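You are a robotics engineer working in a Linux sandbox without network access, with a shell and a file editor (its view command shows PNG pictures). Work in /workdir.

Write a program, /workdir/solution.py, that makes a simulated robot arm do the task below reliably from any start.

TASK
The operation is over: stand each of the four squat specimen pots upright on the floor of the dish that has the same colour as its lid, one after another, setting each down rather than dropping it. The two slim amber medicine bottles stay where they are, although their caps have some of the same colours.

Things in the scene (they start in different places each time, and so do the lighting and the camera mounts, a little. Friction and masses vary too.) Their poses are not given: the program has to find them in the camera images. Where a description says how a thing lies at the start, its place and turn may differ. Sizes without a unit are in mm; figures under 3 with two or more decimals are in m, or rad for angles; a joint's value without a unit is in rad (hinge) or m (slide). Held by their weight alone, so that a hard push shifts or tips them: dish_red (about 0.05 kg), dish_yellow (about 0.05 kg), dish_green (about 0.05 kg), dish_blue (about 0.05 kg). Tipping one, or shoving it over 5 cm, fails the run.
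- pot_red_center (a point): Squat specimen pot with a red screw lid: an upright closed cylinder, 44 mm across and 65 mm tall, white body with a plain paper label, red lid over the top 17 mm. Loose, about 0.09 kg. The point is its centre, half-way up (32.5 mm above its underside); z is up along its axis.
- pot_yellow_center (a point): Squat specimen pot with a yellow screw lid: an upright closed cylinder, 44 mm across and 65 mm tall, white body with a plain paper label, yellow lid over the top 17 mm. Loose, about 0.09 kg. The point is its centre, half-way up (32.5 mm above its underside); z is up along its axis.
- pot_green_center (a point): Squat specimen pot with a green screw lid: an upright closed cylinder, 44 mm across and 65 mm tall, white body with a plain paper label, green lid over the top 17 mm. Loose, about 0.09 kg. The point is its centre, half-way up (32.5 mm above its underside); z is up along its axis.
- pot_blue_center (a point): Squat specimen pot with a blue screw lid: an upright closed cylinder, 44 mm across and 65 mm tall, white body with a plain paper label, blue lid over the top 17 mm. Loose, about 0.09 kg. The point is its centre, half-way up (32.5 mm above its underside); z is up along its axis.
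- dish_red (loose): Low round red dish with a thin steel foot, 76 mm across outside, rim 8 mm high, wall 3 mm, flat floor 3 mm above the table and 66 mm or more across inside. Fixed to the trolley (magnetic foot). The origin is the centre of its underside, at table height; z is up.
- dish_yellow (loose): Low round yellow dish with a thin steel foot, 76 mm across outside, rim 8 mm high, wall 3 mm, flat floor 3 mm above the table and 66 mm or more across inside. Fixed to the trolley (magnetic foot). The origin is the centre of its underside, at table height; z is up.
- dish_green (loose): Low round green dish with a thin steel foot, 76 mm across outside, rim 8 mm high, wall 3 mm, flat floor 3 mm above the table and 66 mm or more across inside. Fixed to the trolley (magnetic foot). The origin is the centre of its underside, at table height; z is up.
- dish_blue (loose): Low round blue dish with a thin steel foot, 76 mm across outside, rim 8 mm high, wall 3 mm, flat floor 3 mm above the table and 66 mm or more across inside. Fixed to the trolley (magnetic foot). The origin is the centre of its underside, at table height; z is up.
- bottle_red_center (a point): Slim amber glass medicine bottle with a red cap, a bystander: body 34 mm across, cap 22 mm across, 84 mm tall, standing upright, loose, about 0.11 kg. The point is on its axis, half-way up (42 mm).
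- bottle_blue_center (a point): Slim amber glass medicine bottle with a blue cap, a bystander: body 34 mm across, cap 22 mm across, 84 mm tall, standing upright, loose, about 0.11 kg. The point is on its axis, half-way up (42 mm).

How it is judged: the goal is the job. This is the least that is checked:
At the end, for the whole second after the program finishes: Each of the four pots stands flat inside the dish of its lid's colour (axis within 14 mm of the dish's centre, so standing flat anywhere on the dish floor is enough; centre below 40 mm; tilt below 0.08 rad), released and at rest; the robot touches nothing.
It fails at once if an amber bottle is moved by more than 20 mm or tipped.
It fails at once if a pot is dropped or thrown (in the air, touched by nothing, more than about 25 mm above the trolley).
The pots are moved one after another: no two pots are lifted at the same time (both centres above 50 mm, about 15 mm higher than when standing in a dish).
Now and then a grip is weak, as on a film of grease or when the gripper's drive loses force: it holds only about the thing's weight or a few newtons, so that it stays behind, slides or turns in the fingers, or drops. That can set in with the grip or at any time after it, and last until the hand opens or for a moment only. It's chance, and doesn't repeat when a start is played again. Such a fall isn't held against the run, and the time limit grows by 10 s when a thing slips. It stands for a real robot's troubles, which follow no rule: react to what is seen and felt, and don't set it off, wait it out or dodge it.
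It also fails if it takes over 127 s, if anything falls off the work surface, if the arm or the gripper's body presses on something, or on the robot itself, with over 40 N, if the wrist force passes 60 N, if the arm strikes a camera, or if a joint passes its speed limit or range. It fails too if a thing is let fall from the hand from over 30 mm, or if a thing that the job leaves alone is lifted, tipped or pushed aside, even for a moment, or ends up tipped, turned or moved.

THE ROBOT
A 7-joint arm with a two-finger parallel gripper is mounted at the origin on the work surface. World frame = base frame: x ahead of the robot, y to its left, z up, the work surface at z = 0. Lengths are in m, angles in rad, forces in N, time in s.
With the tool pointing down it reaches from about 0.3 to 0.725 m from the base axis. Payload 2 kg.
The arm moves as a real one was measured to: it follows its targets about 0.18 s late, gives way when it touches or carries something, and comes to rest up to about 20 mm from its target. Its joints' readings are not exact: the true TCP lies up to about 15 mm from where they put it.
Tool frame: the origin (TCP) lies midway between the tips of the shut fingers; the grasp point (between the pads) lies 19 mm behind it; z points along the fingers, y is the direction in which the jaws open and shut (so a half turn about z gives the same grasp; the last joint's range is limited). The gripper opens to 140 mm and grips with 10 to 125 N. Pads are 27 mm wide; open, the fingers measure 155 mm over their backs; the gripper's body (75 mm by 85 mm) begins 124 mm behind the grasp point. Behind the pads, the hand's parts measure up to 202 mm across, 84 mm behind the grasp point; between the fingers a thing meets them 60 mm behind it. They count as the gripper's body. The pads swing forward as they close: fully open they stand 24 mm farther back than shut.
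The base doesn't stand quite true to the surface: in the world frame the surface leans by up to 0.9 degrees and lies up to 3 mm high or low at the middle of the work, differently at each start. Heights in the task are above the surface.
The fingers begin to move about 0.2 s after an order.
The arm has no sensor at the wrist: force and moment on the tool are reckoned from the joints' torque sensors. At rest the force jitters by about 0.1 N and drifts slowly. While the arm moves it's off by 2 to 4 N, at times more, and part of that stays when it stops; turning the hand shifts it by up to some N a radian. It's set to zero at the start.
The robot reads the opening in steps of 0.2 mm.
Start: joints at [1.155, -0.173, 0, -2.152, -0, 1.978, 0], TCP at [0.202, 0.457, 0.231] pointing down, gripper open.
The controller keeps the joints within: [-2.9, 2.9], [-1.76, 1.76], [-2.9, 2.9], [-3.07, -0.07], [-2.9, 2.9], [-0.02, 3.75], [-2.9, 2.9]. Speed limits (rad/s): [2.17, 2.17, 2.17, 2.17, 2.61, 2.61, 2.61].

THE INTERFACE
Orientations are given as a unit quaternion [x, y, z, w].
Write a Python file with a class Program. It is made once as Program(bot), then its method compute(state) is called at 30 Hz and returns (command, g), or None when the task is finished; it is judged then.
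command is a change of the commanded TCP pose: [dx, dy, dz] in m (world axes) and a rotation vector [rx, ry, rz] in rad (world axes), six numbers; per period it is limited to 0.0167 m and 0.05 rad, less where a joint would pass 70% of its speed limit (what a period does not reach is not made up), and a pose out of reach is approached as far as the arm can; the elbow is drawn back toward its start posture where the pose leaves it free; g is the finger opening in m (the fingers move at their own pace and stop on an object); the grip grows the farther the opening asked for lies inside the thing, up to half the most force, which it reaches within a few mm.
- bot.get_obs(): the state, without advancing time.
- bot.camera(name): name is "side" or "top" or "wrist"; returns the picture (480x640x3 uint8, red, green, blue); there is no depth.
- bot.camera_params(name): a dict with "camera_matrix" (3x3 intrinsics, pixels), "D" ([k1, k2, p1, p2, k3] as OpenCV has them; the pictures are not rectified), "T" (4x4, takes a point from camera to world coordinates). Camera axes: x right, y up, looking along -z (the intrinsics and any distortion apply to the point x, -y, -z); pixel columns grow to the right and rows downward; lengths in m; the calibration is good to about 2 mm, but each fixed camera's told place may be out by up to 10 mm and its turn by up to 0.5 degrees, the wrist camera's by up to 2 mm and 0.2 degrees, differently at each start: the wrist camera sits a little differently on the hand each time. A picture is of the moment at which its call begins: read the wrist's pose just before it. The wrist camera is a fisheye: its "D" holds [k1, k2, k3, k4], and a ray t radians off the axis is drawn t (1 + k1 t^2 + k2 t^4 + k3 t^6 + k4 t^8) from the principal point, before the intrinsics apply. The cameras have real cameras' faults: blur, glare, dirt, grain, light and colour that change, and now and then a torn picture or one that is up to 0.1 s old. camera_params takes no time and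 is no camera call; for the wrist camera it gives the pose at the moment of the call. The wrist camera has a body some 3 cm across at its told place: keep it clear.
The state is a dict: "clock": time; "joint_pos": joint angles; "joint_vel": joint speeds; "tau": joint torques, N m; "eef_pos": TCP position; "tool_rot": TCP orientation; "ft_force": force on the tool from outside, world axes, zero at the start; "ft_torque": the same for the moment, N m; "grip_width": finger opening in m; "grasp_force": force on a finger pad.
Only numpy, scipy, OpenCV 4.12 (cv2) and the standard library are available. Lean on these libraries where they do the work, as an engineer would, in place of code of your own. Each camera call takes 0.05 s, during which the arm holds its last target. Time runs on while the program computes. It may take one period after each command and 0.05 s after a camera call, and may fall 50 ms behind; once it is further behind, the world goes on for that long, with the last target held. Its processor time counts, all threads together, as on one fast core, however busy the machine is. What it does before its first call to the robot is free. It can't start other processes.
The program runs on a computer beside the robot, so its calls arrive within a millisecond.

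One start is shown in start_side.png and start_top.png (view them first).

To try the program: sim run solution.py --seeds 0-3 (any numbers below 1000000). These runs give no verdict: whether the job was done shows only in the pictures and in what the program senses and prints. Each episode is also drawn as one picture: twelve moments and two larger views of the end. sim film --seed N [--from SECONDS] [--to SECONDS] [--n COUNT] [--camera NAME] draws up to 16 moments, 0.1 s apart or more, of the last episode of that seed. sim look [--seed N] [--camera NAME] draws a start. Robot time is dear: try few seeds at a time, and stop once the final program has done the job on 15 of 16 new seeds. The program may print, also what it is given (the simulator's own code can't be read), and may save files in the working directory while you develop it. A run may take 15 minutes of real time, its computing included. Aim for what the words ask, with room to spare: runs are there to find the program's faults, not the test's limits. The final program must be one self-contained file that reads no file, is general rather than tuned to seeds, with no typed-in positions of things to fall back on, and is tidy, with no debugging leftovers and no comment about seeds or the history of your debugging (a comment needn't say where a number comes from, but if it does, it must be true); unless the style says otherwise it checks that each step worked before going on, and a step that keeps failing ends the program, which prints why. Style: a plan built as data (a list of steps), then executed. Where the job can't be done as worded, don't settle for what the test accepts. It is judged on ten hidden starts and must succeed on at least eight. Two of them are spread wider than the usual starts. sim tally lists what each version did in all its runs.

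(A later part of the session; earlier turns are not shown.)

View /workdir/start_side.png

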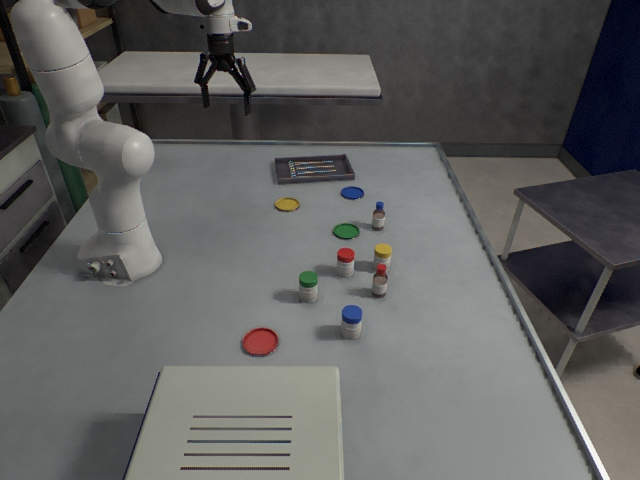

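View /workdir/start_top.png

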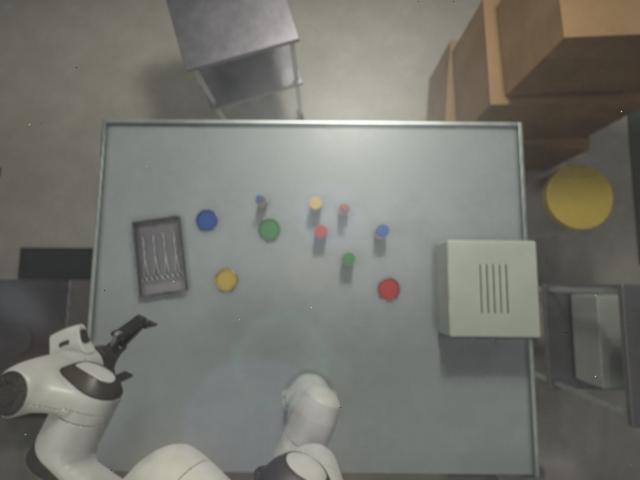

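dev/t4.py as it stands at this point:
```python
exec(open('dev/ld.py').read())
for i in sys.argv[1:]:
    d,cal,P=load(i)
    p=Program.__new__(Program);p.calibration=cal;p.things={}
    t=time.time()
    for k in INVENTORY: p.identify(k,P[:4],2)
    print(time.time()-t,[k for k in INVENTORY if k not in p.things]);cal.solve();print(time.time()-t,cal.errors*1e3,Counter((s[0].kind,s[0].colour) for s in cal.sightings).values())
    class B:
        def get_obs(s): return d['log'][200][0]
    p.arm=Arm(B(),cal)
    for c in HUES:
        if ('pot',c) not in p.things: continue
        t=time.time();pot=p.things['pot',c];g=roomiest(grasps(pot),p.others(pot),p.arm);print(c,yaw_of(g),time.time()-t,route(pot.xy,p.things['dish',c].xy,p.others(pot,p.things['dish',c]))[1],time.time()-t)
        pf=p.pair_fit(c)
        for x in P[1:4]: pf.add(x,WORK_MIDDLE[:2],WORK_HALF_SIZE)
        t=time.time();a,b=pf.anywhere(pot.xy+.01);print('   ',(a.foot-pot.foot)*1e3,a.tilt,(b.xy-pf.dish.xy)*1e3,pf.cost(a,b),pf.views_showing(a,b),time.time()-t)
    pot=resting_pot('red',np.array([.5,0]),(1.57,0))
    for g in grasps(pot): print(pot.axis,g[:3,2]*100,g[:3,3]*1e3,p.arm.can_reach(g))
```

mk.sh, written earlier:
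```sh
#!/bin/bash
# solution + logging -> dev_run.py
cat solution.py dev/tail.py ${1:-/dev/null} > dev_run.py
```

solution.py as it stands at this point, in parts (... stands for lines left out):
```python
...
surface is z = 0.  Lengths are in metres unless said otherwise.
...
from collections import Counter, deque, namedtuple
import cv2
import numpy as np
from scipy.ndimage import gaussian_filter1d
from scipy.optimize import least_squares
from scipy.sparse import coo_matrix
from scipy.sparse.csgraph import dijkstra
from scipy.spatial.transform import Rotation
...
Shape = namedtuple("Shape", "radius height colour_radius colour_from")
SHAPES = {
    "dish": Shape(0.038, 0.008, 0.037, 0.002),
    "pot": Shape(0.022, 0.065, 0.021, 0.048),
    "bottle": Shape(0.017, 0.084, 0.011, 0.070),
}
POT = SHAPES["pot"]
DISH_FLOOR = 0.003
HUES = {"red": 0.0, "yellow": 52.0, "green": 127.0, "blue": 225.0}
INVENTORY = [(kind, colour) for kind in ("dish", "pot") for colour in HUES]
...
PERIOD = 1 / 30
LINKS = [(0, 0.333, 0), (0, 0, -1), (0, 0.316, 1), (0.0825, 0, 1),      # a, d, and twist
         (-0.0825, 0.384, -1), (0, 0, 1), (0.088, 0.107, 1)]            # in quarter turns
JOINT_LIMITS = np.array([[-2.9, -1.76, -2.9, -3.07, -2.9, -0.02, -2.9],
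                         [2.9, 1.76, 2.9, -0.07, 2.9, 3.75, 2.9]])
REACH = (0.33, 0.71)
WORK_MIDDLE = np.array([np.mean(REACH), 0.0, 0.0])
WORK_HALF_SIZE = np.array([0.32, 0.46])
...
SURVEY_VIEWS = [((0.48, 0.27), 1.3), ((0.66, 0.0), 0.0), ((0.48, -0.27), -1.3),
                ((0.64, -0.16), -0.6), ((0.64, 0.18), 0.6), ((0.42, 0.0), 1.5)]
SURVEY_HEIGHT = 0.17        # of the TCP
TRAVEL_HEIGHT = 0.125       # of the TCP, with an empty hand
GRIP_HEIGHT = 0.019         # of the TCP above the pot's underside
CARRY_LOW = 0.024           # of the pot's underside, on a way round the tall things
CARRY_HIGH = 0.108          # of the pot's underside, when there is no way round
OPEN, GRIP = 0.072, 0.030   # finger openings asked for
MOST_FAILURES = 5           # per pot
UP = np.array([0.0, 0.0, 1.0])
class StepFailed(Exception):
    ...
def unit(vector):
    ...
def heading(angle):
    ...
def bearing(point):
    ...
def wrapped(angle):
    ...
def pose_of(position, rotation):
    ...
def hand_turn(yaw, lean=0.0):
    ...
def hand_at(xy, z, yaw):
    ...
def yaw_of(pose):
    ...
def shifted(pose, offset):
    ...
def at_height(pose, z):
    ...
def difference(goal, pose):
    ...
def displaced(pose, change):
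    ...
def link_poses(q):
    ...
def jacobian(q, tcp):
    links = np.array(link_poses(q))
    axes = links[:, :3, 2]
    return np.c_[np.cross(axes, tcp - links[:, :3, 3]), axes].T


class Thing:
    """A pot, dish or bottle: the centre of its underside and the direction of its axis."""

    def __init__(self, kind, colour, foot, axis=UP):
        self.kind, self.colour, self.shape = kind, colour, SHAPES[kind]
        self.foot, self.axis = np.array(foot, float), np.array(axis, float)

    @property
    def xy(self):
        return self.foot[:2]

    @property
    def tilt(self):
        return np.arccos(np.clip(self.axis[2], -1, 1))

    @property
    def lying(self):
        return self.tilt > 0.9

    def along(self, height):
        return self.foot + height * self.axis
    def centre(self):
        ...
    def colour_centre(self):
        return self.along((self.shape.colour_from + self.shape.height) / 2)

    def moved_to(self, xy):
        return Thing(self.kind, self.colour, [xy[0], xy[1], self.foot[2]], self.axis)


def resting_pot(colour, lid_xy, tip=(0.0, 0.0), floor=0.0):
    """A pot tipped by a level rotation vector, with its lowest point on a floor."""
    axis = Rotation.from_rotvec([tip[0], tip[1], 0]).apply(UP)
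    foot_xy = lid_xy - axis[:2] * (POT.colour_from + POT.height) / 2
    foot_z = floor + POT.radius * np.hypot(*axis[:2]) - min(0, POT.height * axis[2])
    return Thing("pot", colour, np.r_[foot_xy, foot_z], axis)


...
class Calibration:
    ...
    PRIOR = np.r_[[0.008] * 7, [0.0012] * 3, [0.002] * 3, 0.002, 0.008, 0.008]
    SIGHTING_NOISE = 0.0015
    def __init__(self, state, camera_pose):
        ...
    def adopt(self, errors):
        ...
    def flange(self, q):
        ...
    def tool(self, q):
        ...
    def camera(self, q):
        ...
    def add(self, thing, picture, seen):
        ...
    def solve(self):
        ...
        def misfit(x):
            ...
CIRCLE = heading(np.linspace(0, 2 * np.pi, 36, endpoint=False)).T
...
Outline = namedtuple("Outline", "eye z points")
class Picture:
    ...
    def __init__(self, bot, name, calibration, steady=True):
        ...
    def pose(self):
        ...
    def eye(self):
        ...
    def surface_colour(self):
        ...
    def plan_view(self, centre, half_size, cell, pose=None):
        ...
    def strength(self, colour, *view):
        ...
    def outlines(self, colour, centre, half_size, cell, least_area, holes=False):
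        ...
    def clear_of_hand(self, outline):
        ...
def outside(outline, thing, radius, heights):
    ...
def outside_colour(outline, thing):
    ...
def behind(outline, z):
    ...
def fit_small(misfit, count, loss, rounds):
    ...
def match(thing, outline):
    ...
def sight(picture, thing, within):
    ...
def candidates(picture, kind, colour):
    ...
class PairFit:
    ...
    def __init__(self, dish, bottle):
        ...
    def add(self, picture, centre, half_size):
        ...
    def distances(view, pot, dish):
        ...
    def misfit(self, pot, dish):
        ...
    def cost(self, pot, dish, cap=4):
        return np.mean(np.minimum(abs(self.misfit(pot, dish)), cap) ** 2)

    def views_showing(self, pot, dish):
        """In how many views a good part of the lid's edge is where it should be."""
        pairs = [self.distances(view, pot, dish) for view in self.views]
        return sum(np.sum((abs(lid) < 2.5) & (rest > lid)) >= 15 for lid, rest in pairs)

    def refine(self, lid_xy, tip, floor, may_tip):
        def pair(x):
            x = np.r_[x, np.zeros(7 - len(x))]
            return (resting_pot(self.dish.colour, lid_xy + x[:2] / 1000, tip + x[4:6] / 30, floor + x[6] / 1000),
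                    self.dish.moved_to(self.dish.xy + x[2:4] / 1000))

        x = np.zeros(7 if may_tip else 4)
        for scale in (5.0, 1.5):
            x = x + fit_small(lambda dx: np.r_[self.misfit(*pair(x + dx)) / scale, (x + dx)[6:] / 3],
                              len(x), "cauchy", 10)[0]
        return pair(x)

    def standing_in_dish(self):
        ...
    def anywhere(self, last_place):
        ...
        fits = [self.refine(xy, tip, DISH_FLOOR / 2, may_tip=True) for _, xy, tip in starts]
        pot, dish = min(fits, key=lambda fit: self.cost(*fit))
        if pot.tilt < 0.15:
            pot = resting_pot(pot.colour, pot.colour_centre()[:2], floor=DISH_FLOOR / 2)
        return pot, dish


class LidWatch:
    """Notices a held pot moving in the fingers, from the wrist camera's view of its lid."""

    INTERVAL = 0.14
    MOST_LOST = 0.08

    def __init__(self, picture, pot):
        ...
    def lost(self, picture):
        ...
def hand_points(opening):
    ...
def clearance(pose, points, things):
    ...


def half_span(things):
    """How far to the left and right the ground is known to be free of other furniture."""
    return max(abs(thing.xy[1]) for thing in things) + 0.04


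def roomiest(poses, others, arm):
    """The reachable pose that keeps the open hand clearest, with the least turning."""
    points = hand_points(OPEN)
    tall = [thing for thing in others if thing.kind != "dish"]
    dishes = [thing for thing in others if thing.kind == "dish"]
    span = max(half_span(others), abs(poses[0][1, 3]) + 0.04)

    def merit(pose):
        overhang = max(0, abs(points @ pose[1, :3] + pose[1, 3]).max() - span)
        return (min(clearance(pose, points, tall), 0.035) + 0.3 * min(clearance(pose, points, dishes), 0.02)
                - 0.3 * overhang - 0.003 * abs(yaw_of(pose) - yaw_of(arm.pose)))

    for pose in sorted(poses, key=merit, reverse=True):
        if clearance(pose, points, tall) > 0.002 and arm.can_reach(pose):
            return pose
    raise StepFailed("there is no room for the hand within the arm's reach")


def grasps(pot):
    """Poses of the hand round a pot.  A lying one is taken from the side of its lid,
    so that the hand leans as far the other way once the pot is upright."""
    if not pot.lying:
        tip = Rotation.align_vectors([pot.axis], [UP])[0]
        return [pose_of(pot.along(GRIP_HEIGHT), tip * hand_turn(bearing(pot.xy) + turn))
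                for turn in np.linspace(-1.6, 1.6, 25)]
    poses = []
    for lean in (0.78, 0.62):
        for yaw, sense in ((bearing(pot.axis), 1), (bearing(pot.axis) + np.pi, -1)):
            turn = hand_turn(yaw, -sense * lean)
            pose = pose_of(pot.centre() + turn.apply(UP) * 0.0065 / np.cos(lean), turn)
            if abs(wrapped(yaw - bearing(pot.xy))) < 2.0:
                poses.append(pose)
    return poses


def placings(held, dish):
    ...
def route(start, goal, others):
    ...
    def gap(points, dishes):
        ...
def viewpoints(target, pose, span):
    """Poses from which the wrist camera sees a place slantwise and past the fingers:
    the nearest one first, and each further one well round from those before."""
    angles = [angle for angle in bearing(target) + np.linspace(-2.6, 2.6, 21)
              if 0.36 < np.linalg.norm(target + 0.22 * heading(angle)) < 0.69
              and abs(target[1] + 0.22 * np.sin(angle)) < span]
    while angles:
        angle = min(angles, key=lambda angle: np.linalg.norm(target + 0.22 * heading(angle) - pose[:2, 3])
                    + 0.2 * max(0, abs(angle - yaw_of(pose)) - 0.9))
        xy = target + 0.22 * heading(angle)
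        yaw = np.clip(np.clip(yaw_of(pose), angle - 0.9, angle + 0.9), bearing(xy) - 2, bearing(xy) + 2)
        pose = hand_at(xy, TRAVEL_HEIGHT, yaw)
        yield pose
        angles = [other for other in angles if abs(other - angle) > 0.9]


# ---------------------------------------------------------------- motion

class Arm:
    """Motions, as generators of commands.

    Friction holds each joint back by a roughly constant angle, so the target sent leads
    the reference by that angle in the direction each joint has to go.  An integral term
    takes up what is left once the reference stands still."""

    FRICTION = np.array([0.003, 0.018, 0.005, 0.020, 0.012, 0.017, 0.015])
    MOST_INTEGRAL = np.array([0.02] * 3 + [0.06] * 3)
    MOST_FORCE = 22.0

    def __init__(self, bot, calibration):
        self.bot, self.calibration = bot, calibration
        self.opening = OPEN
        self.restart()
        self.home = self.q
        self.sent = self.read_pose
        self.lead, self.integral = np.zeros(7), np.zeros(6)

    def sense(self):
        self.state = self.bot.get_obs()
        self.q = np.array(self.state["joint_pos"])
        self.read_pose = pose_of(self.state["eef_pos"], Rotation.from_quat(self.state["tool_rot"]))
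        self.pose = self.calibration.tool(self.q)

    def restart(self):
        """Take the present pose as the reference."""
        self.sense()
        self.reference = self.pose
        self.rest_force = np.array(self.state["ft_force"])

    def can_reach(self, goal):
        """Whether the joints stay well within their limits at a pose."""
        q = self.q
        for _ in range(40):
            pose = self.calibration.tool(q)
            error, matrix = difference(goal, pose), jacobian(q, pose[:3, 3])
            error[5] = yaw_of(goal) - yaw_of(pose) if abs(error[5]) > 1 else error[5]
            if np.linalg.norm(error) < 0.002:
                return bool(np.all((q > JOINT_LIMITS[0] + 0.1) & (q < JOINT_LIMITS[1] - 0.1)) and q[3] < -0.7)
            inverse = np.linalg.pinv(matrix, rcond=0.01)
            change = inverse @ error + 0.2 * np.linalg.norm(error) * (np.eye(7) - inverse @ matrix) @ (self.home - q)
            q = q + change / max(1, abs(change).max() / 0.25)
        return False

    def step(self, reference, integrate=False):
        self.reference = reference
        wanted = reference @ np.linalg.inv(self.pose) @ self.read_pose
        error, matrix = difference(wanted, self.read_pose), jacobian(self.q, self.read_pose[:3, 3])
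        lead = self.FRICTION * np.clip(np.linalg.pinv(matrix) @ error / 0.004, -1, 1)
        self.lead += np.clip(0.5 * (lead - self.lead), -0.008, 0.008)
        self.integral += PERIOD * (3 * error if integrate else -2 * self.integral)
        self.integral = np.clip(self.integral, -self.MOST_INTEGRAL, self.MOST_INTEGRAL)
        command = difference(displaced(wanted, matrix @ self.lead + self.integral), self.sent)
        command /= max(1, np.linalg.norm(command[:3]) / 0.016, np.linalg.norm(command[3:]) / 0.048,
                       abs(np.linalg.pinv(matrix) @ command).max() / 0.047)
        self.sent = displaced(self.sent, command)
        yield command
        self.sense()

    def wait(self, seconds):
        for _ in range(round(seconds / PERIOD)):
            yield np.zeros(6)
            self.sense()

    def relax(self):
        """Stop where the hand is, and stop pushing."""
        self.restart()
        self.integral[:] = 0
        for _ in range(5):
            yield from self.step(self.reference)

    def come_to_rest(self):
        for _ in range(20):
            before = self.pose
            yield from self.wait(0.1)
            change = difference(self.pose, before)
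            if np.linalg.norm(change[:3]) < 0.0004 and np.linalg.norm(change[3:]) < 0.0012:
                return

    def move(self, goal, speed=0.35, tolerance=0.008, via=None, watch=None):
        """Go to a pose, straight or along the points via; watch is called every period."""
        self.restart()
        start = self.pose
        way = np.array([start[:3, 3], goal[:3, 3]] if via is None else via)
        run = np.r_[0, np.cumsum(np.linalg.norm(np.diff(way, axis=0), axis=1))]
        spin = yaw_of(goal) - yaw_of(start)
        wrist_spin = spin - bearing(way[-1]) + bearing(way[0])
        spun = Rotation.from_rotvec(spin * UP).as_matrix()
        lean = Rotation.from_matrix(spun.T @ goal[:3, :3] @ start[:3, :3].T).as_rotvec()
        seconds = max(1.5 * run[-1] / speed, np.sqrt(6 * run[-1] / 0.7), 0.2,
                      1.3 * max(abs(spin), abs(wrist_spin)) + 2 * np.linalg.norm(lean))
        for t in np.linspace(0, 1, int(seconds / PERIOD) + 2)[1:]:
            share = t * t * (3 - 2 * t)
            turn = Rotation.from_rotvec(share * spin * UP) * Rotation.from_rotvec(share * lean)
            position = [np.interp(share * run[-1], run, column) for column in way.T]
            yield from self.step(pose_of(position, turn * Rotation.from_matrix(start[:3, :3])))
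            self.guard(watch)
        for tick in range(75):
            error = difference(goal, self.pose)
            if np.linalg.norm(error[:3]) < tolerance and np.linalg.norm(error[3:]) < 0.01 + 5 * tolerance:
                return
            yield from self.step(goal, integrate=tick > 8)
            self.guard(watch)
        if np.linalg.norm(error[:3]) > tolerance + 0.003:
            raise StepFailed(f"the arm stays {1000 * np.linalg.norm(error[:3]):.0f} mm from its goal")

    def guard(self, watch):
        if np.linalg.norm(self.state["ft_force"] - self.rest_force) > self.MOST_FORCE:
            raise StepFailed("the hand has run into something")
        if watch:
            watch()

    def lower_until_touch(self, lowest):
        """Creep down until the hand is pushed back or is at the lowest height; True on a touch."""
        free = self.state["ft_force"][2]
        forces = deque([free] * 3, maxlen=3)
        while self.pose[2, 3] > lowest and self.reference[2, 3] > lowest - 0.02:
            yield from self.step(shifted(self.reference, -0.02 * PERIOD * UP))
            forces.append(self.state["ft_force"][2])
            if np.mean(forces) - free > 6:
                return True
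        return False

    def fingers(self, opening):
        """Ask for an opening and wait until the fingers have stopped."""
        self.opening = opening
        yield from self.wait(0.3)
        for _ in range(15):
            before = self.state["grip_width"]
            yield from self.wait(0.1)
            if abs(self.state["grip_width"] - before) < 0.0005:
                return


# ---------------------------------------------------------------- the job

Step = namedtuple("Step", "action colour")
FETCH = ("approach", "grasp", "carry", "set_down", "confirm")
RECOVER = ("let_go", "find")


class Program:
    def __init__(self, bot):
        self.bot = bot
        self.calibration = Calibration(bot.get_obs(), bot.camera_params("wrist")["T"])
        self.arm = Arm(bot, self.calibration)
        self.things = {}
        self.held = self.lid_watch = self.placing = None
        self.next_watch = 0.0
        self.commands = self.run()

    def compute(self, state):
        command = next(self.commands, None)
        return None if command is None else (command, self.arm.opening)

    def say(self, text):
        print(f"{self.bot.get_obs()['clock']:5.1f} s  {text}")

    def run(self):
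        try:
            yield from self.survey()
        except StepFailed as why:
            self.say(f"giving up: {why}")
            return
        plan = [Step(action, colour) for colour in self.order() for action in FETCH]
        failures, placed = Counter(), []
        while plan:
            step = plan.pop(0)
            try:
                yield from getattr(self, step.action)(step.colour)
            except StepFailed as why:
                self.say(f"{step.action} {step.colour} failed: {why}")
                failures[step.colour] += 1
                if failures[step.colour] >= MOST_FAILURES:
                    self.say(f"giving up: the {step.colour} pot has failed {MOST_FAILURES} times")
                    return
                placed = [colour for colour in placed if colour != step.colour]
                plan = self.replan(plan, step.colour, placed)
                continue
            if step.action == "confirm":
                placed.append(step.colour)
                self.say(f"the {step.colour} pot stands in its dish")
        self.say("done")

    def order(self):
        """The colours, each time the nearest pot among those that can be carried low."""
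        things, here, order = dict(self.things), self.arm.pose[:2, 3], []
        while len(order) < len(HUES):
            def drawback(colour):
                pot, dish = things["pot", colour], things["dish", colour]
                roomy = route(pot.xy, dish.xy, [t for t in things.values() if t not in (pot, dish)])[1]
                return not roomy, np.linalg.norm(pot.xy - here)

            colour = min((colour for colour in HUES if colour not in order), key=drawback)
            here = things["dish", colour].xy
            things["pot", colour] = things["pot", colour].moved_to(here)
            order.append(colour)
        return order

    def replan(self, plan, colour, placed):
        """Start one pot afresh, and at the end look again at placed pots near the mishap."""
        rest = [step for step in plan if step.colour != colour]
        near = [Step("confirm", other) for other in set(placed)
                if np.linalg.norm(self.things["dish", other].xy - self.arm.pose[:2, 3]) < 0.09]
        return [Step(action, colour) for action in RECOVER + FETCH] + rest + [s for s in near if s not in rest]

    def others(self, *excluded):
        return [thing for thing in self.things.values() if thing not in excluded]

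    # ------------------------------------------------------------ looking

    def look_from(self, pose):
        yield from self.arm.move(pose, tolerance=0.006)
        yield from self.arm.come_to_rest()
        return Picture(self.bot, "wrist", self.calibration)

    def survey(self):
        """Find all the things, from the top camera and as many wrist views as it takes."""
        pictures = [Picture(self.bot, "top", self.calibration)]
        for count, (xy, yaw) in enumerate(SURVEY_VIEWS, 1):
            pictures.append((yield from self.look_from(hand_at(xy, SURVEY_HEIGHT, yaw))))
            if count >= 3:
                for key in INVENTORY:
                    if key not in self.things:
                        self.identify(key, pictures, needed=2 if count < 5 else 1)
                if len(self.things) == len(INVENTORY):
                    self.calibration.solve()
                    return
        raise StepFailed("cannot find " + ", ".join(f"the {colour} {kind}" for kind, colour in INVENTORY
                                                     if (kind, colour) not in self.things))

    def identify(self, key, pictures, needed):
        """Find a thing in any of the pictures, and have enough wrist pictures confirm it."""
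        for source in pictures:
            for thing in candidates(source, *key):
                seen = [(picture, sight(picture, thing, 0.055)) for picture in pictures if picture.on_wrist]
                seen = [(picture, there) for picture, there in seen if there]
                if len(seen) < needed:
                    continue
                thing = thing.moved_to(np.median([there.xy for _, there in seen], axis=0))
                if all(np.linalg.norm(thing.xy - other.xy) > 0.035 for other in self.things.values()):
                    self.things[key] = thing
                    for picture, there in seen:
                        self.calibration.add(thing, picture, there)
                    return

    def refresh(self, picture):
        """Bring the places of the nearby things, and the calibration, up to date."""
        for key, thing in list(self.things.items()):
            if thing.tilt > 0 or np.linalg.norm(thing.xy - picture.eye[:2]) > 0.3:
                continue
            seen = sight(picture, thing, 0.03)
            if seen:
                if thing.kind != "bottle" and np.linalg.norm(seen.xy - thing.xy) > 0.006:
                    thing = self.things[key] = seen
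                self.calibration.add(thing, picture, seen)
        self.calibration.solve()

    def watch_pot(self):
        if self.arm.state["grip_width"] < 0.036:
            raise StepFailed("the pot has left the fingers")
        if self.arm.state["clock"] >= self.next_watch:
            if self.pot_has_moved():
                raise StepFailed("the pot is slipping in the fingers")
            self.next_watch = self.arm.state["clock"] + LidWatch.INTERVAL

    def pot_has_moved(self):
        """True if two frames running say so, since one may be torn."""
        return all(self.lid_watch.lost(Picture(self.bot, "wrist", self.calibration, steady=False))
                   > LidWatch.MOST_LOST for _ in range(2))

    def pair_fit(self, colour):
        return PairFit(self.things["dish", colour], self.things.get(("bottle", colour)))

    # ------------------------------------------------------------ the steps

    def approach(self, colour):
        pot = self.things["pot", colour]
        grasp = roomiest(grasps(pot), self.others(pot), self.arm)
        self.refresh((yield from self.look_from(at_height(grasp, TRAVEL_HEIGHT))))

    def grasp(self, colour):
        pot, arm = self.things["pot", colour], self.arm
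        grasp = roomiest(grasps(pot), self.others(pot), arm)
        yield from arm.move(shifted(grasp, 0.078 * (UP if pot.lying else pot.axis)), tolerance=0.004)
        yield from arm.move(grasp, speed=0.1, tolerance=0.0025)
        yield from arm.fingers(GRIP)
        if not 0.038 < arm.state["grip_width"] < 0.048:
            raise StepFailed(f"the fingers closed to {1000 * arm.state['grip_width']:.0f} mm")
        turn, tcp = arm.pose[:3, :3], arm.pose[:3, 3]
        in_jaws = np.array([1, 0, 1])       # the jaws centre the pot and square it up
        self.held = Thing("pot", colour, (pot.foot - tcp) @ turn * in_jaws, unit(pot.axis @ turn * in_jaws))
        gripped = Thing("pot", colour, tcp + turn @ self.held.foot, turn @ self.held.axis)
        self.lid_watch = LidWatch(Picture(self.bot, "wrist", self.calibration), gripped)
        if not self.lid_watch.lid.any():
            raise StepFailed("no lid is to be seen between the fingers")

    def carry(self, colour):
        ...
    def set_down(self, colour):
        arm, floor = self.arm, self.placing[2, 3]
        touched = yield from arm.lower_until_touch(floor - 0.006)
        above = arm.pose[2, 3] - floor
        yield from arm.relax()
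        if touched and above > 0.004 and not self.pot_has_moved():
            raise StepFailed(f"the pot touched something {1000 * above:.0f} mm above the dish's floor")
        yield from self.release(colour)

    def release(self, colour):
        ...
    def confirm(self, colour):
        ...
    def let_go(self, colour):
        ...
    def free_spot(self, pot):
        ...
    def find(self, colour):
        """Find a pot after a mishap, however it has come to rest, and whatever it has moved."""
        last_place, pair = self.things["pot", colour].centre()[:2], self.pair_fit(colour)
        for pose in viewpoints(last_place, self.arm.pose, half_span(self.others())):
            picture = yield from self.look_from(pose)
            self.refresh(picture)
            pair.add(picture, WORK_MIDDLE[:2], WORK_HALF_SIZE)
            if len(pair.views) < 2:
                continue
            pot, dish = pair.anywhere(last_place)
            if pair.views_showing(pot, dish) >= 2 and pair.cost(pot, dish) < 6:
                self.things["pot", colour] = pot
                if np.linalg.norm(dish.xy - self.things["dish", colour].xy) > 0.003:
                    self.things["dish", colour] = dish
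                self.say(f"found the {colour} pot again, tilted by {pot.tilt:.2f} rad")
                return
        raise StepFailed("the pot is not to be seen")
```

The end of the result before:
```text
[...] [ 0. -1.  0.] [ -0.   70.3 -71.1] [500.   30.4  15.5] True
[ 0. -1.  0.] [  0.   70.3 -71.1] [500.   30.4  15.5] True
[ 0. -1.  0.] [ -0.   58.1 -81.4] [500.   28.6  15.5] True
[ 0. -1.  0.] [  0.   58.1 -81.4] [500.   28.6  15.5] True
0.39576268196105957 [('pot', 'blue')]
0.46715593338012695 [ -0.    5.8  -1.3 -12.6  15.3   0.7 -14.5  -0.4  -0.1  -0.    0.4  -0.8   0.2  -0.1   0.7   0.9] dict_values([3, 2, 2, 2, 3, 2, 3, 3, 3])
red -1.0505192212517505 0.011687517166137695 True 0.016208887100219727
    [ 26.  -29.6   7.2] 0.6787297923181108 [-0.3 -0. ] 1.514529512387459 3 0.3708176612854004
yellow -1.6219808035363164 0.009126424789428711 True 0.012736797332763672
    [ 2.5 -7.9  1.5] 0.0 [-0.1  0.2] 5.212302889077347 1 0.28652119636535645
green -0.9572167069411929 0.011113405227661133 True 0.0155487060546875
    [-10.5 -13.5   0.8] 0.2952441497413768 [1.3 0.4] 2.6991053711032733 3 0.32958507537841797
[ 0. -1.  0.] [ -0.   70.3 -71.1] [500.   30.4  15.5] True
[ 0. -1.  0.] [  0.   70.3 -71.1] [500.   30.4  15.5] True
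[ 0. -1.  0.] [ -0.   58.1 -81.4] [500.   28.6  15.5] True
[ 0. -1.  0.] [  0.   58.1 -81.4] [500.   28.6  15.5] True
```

```bash
cd /workdir; cat > dev/ed.py <<'E'
import re
def sub(a,b,f='solution.py'):
    s=open(f).read(); assert s.count(a)==1,(s.count(a),a); open(f,'w').write(s.replace(a,b))
def between(a,b,new,f='solution.py'):
    s=open(f).read(); i=s.index(a); j=s.index(b,i); open(f,'w').write(s[:i]+new+s[j:])
E
cat > dev/e1.py <<'E'
from ed import *
between('    @property\n    def tilt','    def along','''    @property
    def lying(self):
        return self.axis[2] < 0.5

''')
between('def resting_pot','# ------','''def resting_pot(colour, lid_xy, floor, direction=None):
    """A pot on a floor: standing, or lying with its lid in a given direction."""
    if direction is None:
        return Thing("pot", colour, np.r_[lid_xy, floor])
    foot_xy = lid_xy - heading(direction) * (POT.colour_from + POT.height) / 2
    return Thing("pot", colour, np.r_[foot_xy, floor + POT.radius], np.r_[heading(direction), 0])


''')
between('    def refine(','class LidWatch','''    def refine(self, lid_xy, floor, direction=None):
        def pair(x):
            turned = None if direction is None else direction + x[4] / 20
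            return (resting_pot(self.dish.colour, lid_xy + x[:2] / 1000, floor, turned),
                    self.dish.moved_to(self.dish.xy + x[2:4] / 1000))

        x = np.zeros(4 if direction is None else 5)
        for scale in (5.0, 1.5):
            x = x + fit_small(lambda dx: np.r_[self.misfit(*pair(x + dx)) / scale, (x + dx)[2:4] / 20],
                              len(x), "cauchy", 10)[0]
        return pair(x)

    def standing_in_dish(self):
        """The pot and the dish, supposing that the one stands in the other."""
        return self.refine(self.dish.xy, DISH_FLOOR)

    def anywhere(self, last_place):
        """The pot, standing or lying, and the dish."""
        colour, floor, starts = self.dish.colour, DISH_FLOOR / 2, []
        for direction in [None, *np.linspace(0, 2 * np.pi, 10, endpoint=False)]:
            z = resting_pot(colour, last_place, floor, direction).colour_centre()[2]
            places = [last_place] + [behind(patch, z) for patch in self.patches]
            places += [last_place + reach * side for side in CIRCLE[::6] for reach in (0.02, 0.045)]
            costs = [self.cost(resting_pot(colour, xy, floor, direction), self.dish, cap=12) for xy in places]
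            starts.append((min(costs), places[np.argmin(costs)], direction))
        starts = starts[:1] + sorted(starts[1:], key=lambda start: start[0])[:4]
        return min((self.refine(xy, floor, direction) for _, xy, direction in starts),
                   key=lambda fit: self.cost(*fit))


''')
sub('''def roomiest(poses, others, arm):
    """The reachable pose that keeps the open hand clearest, with the least turning."""''','''def roomiest(poses, others, arm, jaw_line=(0, 0)):
    """The reachable pose that keeps the open hand clearest, with the least turning,
    and with the jaws along a line if one is given."""''')
sub('''- 0.3 * overhang - 0.003 * abs(yaw_of(pose) - yaw_of(arm.pose)))''','''- 0.3 * overhang - 0.003 * abs(yaw_of(pose) - yaw_of(arm.pose))
                + 0.04 * abs(pose[:2, 1] @ jaw_line))''')
sub('''        tip = Rotation.align_vectors([pot.axis], [UP])[0]
        return [pose_of(pot.along(GRIP_HEIGHT), tip * hand_turn(bearing(pot.xy) + turn))
                for turn in np.linspace(-1.6, 1.6, 25)]''','''        return [pose_of(pot.along(GRIP_HEIGHT), hand_turn(bearing(pot.xy) + turn))
                for turn in np.linspace(-1.6, 1.6, 25)]''')
between('    def approach(','        yield from arm.move(grasp, speed','''    def approach(self, colour):
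        self.refresh((yield from self.look_from(at_height(self.best_grasp(colour), TRAVEL_HEIGHT))))

    def grasp(self, colour):
        pot, arm, grasp = self.things["pot", colour], self.arm, self.best_grasp(colour)
        yield from arm.move(at_height(grasp, POT.height + 0.03), tolerance=0.004)
''')
sub('''    # ------------------------------------------------------------ the steps
''','''    def best_grasp(self, colour):
        """A pot at a dish may lean on its rim; jaws that close across the rim square it up."""
        pot = self.things["pot", colour]
        offset = min((pot.xy - self.things["dish", other].xy for other in HUES), key=np.linalg.norm)
        jaw_line = unit(offset) if 0.003 < np.linalg.norm(offset) < 0.068 else (0, 0)
        return roomiest(grasps(pot), self.others(pot), self.arm, jaw_line)

    # ------------------------------------------------------------ the steps
''')
sub('thing.tilt > 0 or','thing.lying or')
sub('''again, tilted by {pot.tilt:.2f} rad")''','''again, {'lying' if pot.lying else 'standing'}")''')
sub('floor - 0.006)','floor - 0.008)')
E
PYTHONPATH=dev python3 dev/e1.py; sed -i 's/a.tilt/a.lying/; s/,(1.57,0))/,0,1.57)/' dev/t4.py; python3 dev/t4.py 12612 93494 | grep -v True; dev/mk.sh; time sim run dev_run.py --seeds 0-2
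```

```text
0.43521738052368164 []
0.5093255043029785 [ -0.    6.1  -4.  -10.3  16.4   0.9  -8.7  -0.4   1.1   0.1   0.9  -0.1   0.2  -0.3   1.5  -8.1] dict_values([2, 3, 3, 3, 3, 2, 3, 3, 3, 3])
    [ 0.1 -1.6  1.5] False [ 0.1 -0. ] 4.860870279198896 2 0.2799372673034668
    [-1.1 -0.1  1.5] False [ 0.1 -0.3] 1.6649141750763887 2 0.27541184425354004
    [1.1 1.3 1.5] False [ 0.2 -0.1] 2.8836896000249723 3 0.27552127838134766
    [-0.4  2.6  1.5] False [-0.   0.1] 2.9242189944835593 2 0.2602412700653076
0.42508864402770996 [('pot', 'blue')]
0.5238895416259766 [ -0.    5.8  -1.3 -12.6  15.3   0.7 -14.5  -0.4  -0.1  -0.    0.4  -0.8   0.2  -0.1   0.7   0.9] dict_values([3, 2, 2, 2, 3, 2, 3, 3, 3])
    [ 1.6 -1.1  1.5] False [-0.3 -0. ] 2.627397583731753 3 0.2559628486633301
    [0.4 2.9 1.5] False [-0.1  0.2] 2.8168789249086443 2 0.20648646354675293
    [0.5 0.5 1.5] False [1.3 0.4] 3.0677246939585783 3 0.2556600570678711
seed 0: ran (70.74 s, 1.49 s of it while the program computed)
  peaks (forces smoothed over 0.04 s; joint_speed as a share of its limit): {'wrist_N': 3.88, 'joint_speed': 0.37}
  printed:
    id 93494
     14.8 s  grasp yellow failed: the arm stays 17 mm from its goal
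             []
            any foot [ 598.3 -263.5    1.5] rel [-0.4  1.1] axis [  0.   0. 100.] dishmoved [ 0.5 -0.2] cost 1.8 views 2 2
     23.2 s  found the yellow pot again, standing
     28.6 s  grasp yellow failed: the arm stays 20 mm from its goal
             []
            any foot [ 598.7 -263.1    1.5] rel [0.5 0.9] axis [  0.   0. 100.] dishmoved [ 0.  -0.3] cost 1.6 views 2 2
     36.6 s  found the yellow pot again, standing
     42.1 s  grasp yellow failed: the arm stays 17 mm from its goal
             []
            any foot [ 599.6 -262.9    1.5] rel [ 0.1 -0.3] axis [  0.   0. 100.] dishmoved [ 0.3 -0.2] cost 1.9 views 2 2
     50.5 s  found the yellow pot again, standing
     55.9 s  grasp yellow failed: the arm stays 19 mm from its goal
             []
            any foot [ 600.  -262.7    1.5] rel [ 0.2 -0.2] axis [  0.   0. 100.] dishmoved [ 0.2 -0.2] cost 1.6 views 2 2
     63.8 s  found the yellow pot again, standing
     69.4 s  grasp yellow failed: the arm stays 17 mm from its goal
     69.4 s  giving up: the yellow pot has failed 5 times
    calib [  0.1  -1.1   5.6 -13.3  15.3   2.1 -19.5  -0.5   0.2  -1.1   3.   -2.8   0.   -2.6 -10.1  -0.2] 82 clear {'grasp': 131, 'let_go': 133}
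seed 1: ran (82.53 s, 0.85 s of it while the program computed)
  peaks (forces smoothed over 0.04 s; joint_speed as a share of its limit): {'wrist_N': 18.13, 'joint_speed': 0.42}
  printed:
    id 12612
            blue lostmax 0 fmin 62 zmax 42 touch True [-1.7  0.6 -0.7]
            confirm off [-2.9  0.7] dishmoved [0.7 0.4] cost 1.1 views 1 1
     22.2 s  the blue pot stands in its dish
            green lostmax 1 fmin 62 zmax 49 touch True [-1.   0.1 -1.1]
            confirm off [ 0.7 -2.3] dishmoved [-0.9  1.6] cost 2.9 views 1 1
     36.7 s  the green pot stands in its dish
     41.4 s  grasp yellow failed: the arm stays 17 mm from its goal
            lostmax 1 fmin 62 zmax 49 [0. 0. 0. 0. 0. 0. 0. 0.]
            any foot [636.9  87.4   1.5] rel [-0.9 -0.8] axis [  0.   0. 100.] dishmoved [-0.1  0.5] cost 0.6 views 2 2
     47.0 s  found the yellow pot again, standing
            yellow lostmax 3 fmin 62 zmax 37 touch True [-0.6 -0.5  0.5]
            confirm off [-1.2 -2.5] dishmoved [0.1 1.4] cost 3.3 views 1 1
     63.7 s  the yellow pot stands in its dish
            red lostmax 0 fmin 62 zmax 34 touch True [-5.9  1.9  0.5]
            confirm off [-4.9  2.1] dishmoved [0.7 0.8] cost 2.2 views 1 1
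     81.2 s  the red pot stands in its dish
     81.2 s  done
    calib [  0.    6.8  -0.1  -6.9  17.1  -5.  -20.4   1.3   0.5  -0.    0.5  -1.4   0.4   0.1  -1.4 -14.1] 61 clear {'grasp': 29, 'carry': 21, 'set_down': 34, 'let_go': 34}
seed 2: ran (77.96 s, 1.84 s of it while the program computed)
  peaks (forces smoothed over 0.04 s; joint_speed as a share of its limit): {'wrist_N': 11.75, 'joint_speed': 0.43}
  printed:
    id 20070
     16.3 s  carry green failed: the pot is slipping in the fingers
            lostmax 8 fmin 62 zmax 43 [2. 2. 3. 4. 6. 6. 8. 8.]
            any foot [ 406.1 -162.1    1.5] rel [-1.1  0.5] axis [  0.   0. 100.] dishmoved [-0.2 -1.3] cost 5.3 views 2 2
     24.4 s  found the green pot again, standing
     32.5 s  carry green failed: the pot is slipping in the fingers
            lostmax 9 fmin 62 zmax 34 [0. 1. 2. 3. 5. 5. 8. 9.]
            any foot [363.3 -76.7   1.5] rel [ 0.7 -2.7] axis [  0.   0. 100.] dishmoved [2.8 0. ] cost 5.6 views 2 2
     40.0 s  found the green pot again, standing
     48.2 s  carry green failed: the pot is slipping in the fingers
            lostmax 11 fmin 62 zmax 44 [ 2.  2.  2.  0.  4.  4.  9. 11.]
            any foot [338.1 -21.    1.5] rel [ 1.3 -0.7] axis [  0.   0. 100.] dishmoved [2.4 0. ] cost 5.7 views 2 2
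     55.7 s  found the green pot again, standing
     61.4 s  carry green failed: the pot is slipping in the fingers
            lostmax 9 fmin 62 zmax 38 [0. 0. 0. 2. 9. 9.]
            any foot [349.3 -20.    1.5] rel [ 1.2 -2.2] axis [  0.   0. 100.] dishmoved [2.4 0.2] cost 5.5 views 2 2
     69.6 s  found the green pot again, standing
     76.6 s  carry green failed: the pot is slipping in the fingers
     76.6 s  giving up: the green pot has failed 5 times
    calib [ -0.    4.1  -0.8  -9.2  15.2  -5.5 -21.4   0.2   0.8   0.2   0.2   0.9   0.7   0.   -8.1   7.8] 97 clear {'grasp': 34, 'carry': 32, 'let_go': 21}
seed 0 drawn, picture: /workdir/pics/film_6_0.png
seed 1 drawn, picture: /workdir/pics/film_6_1.png
seed 2 drawn, picture: /workdir/pics/film_6_2.png
3 run

real	3m35.149s
user	0m0.039s
sys	0m0.011s
```

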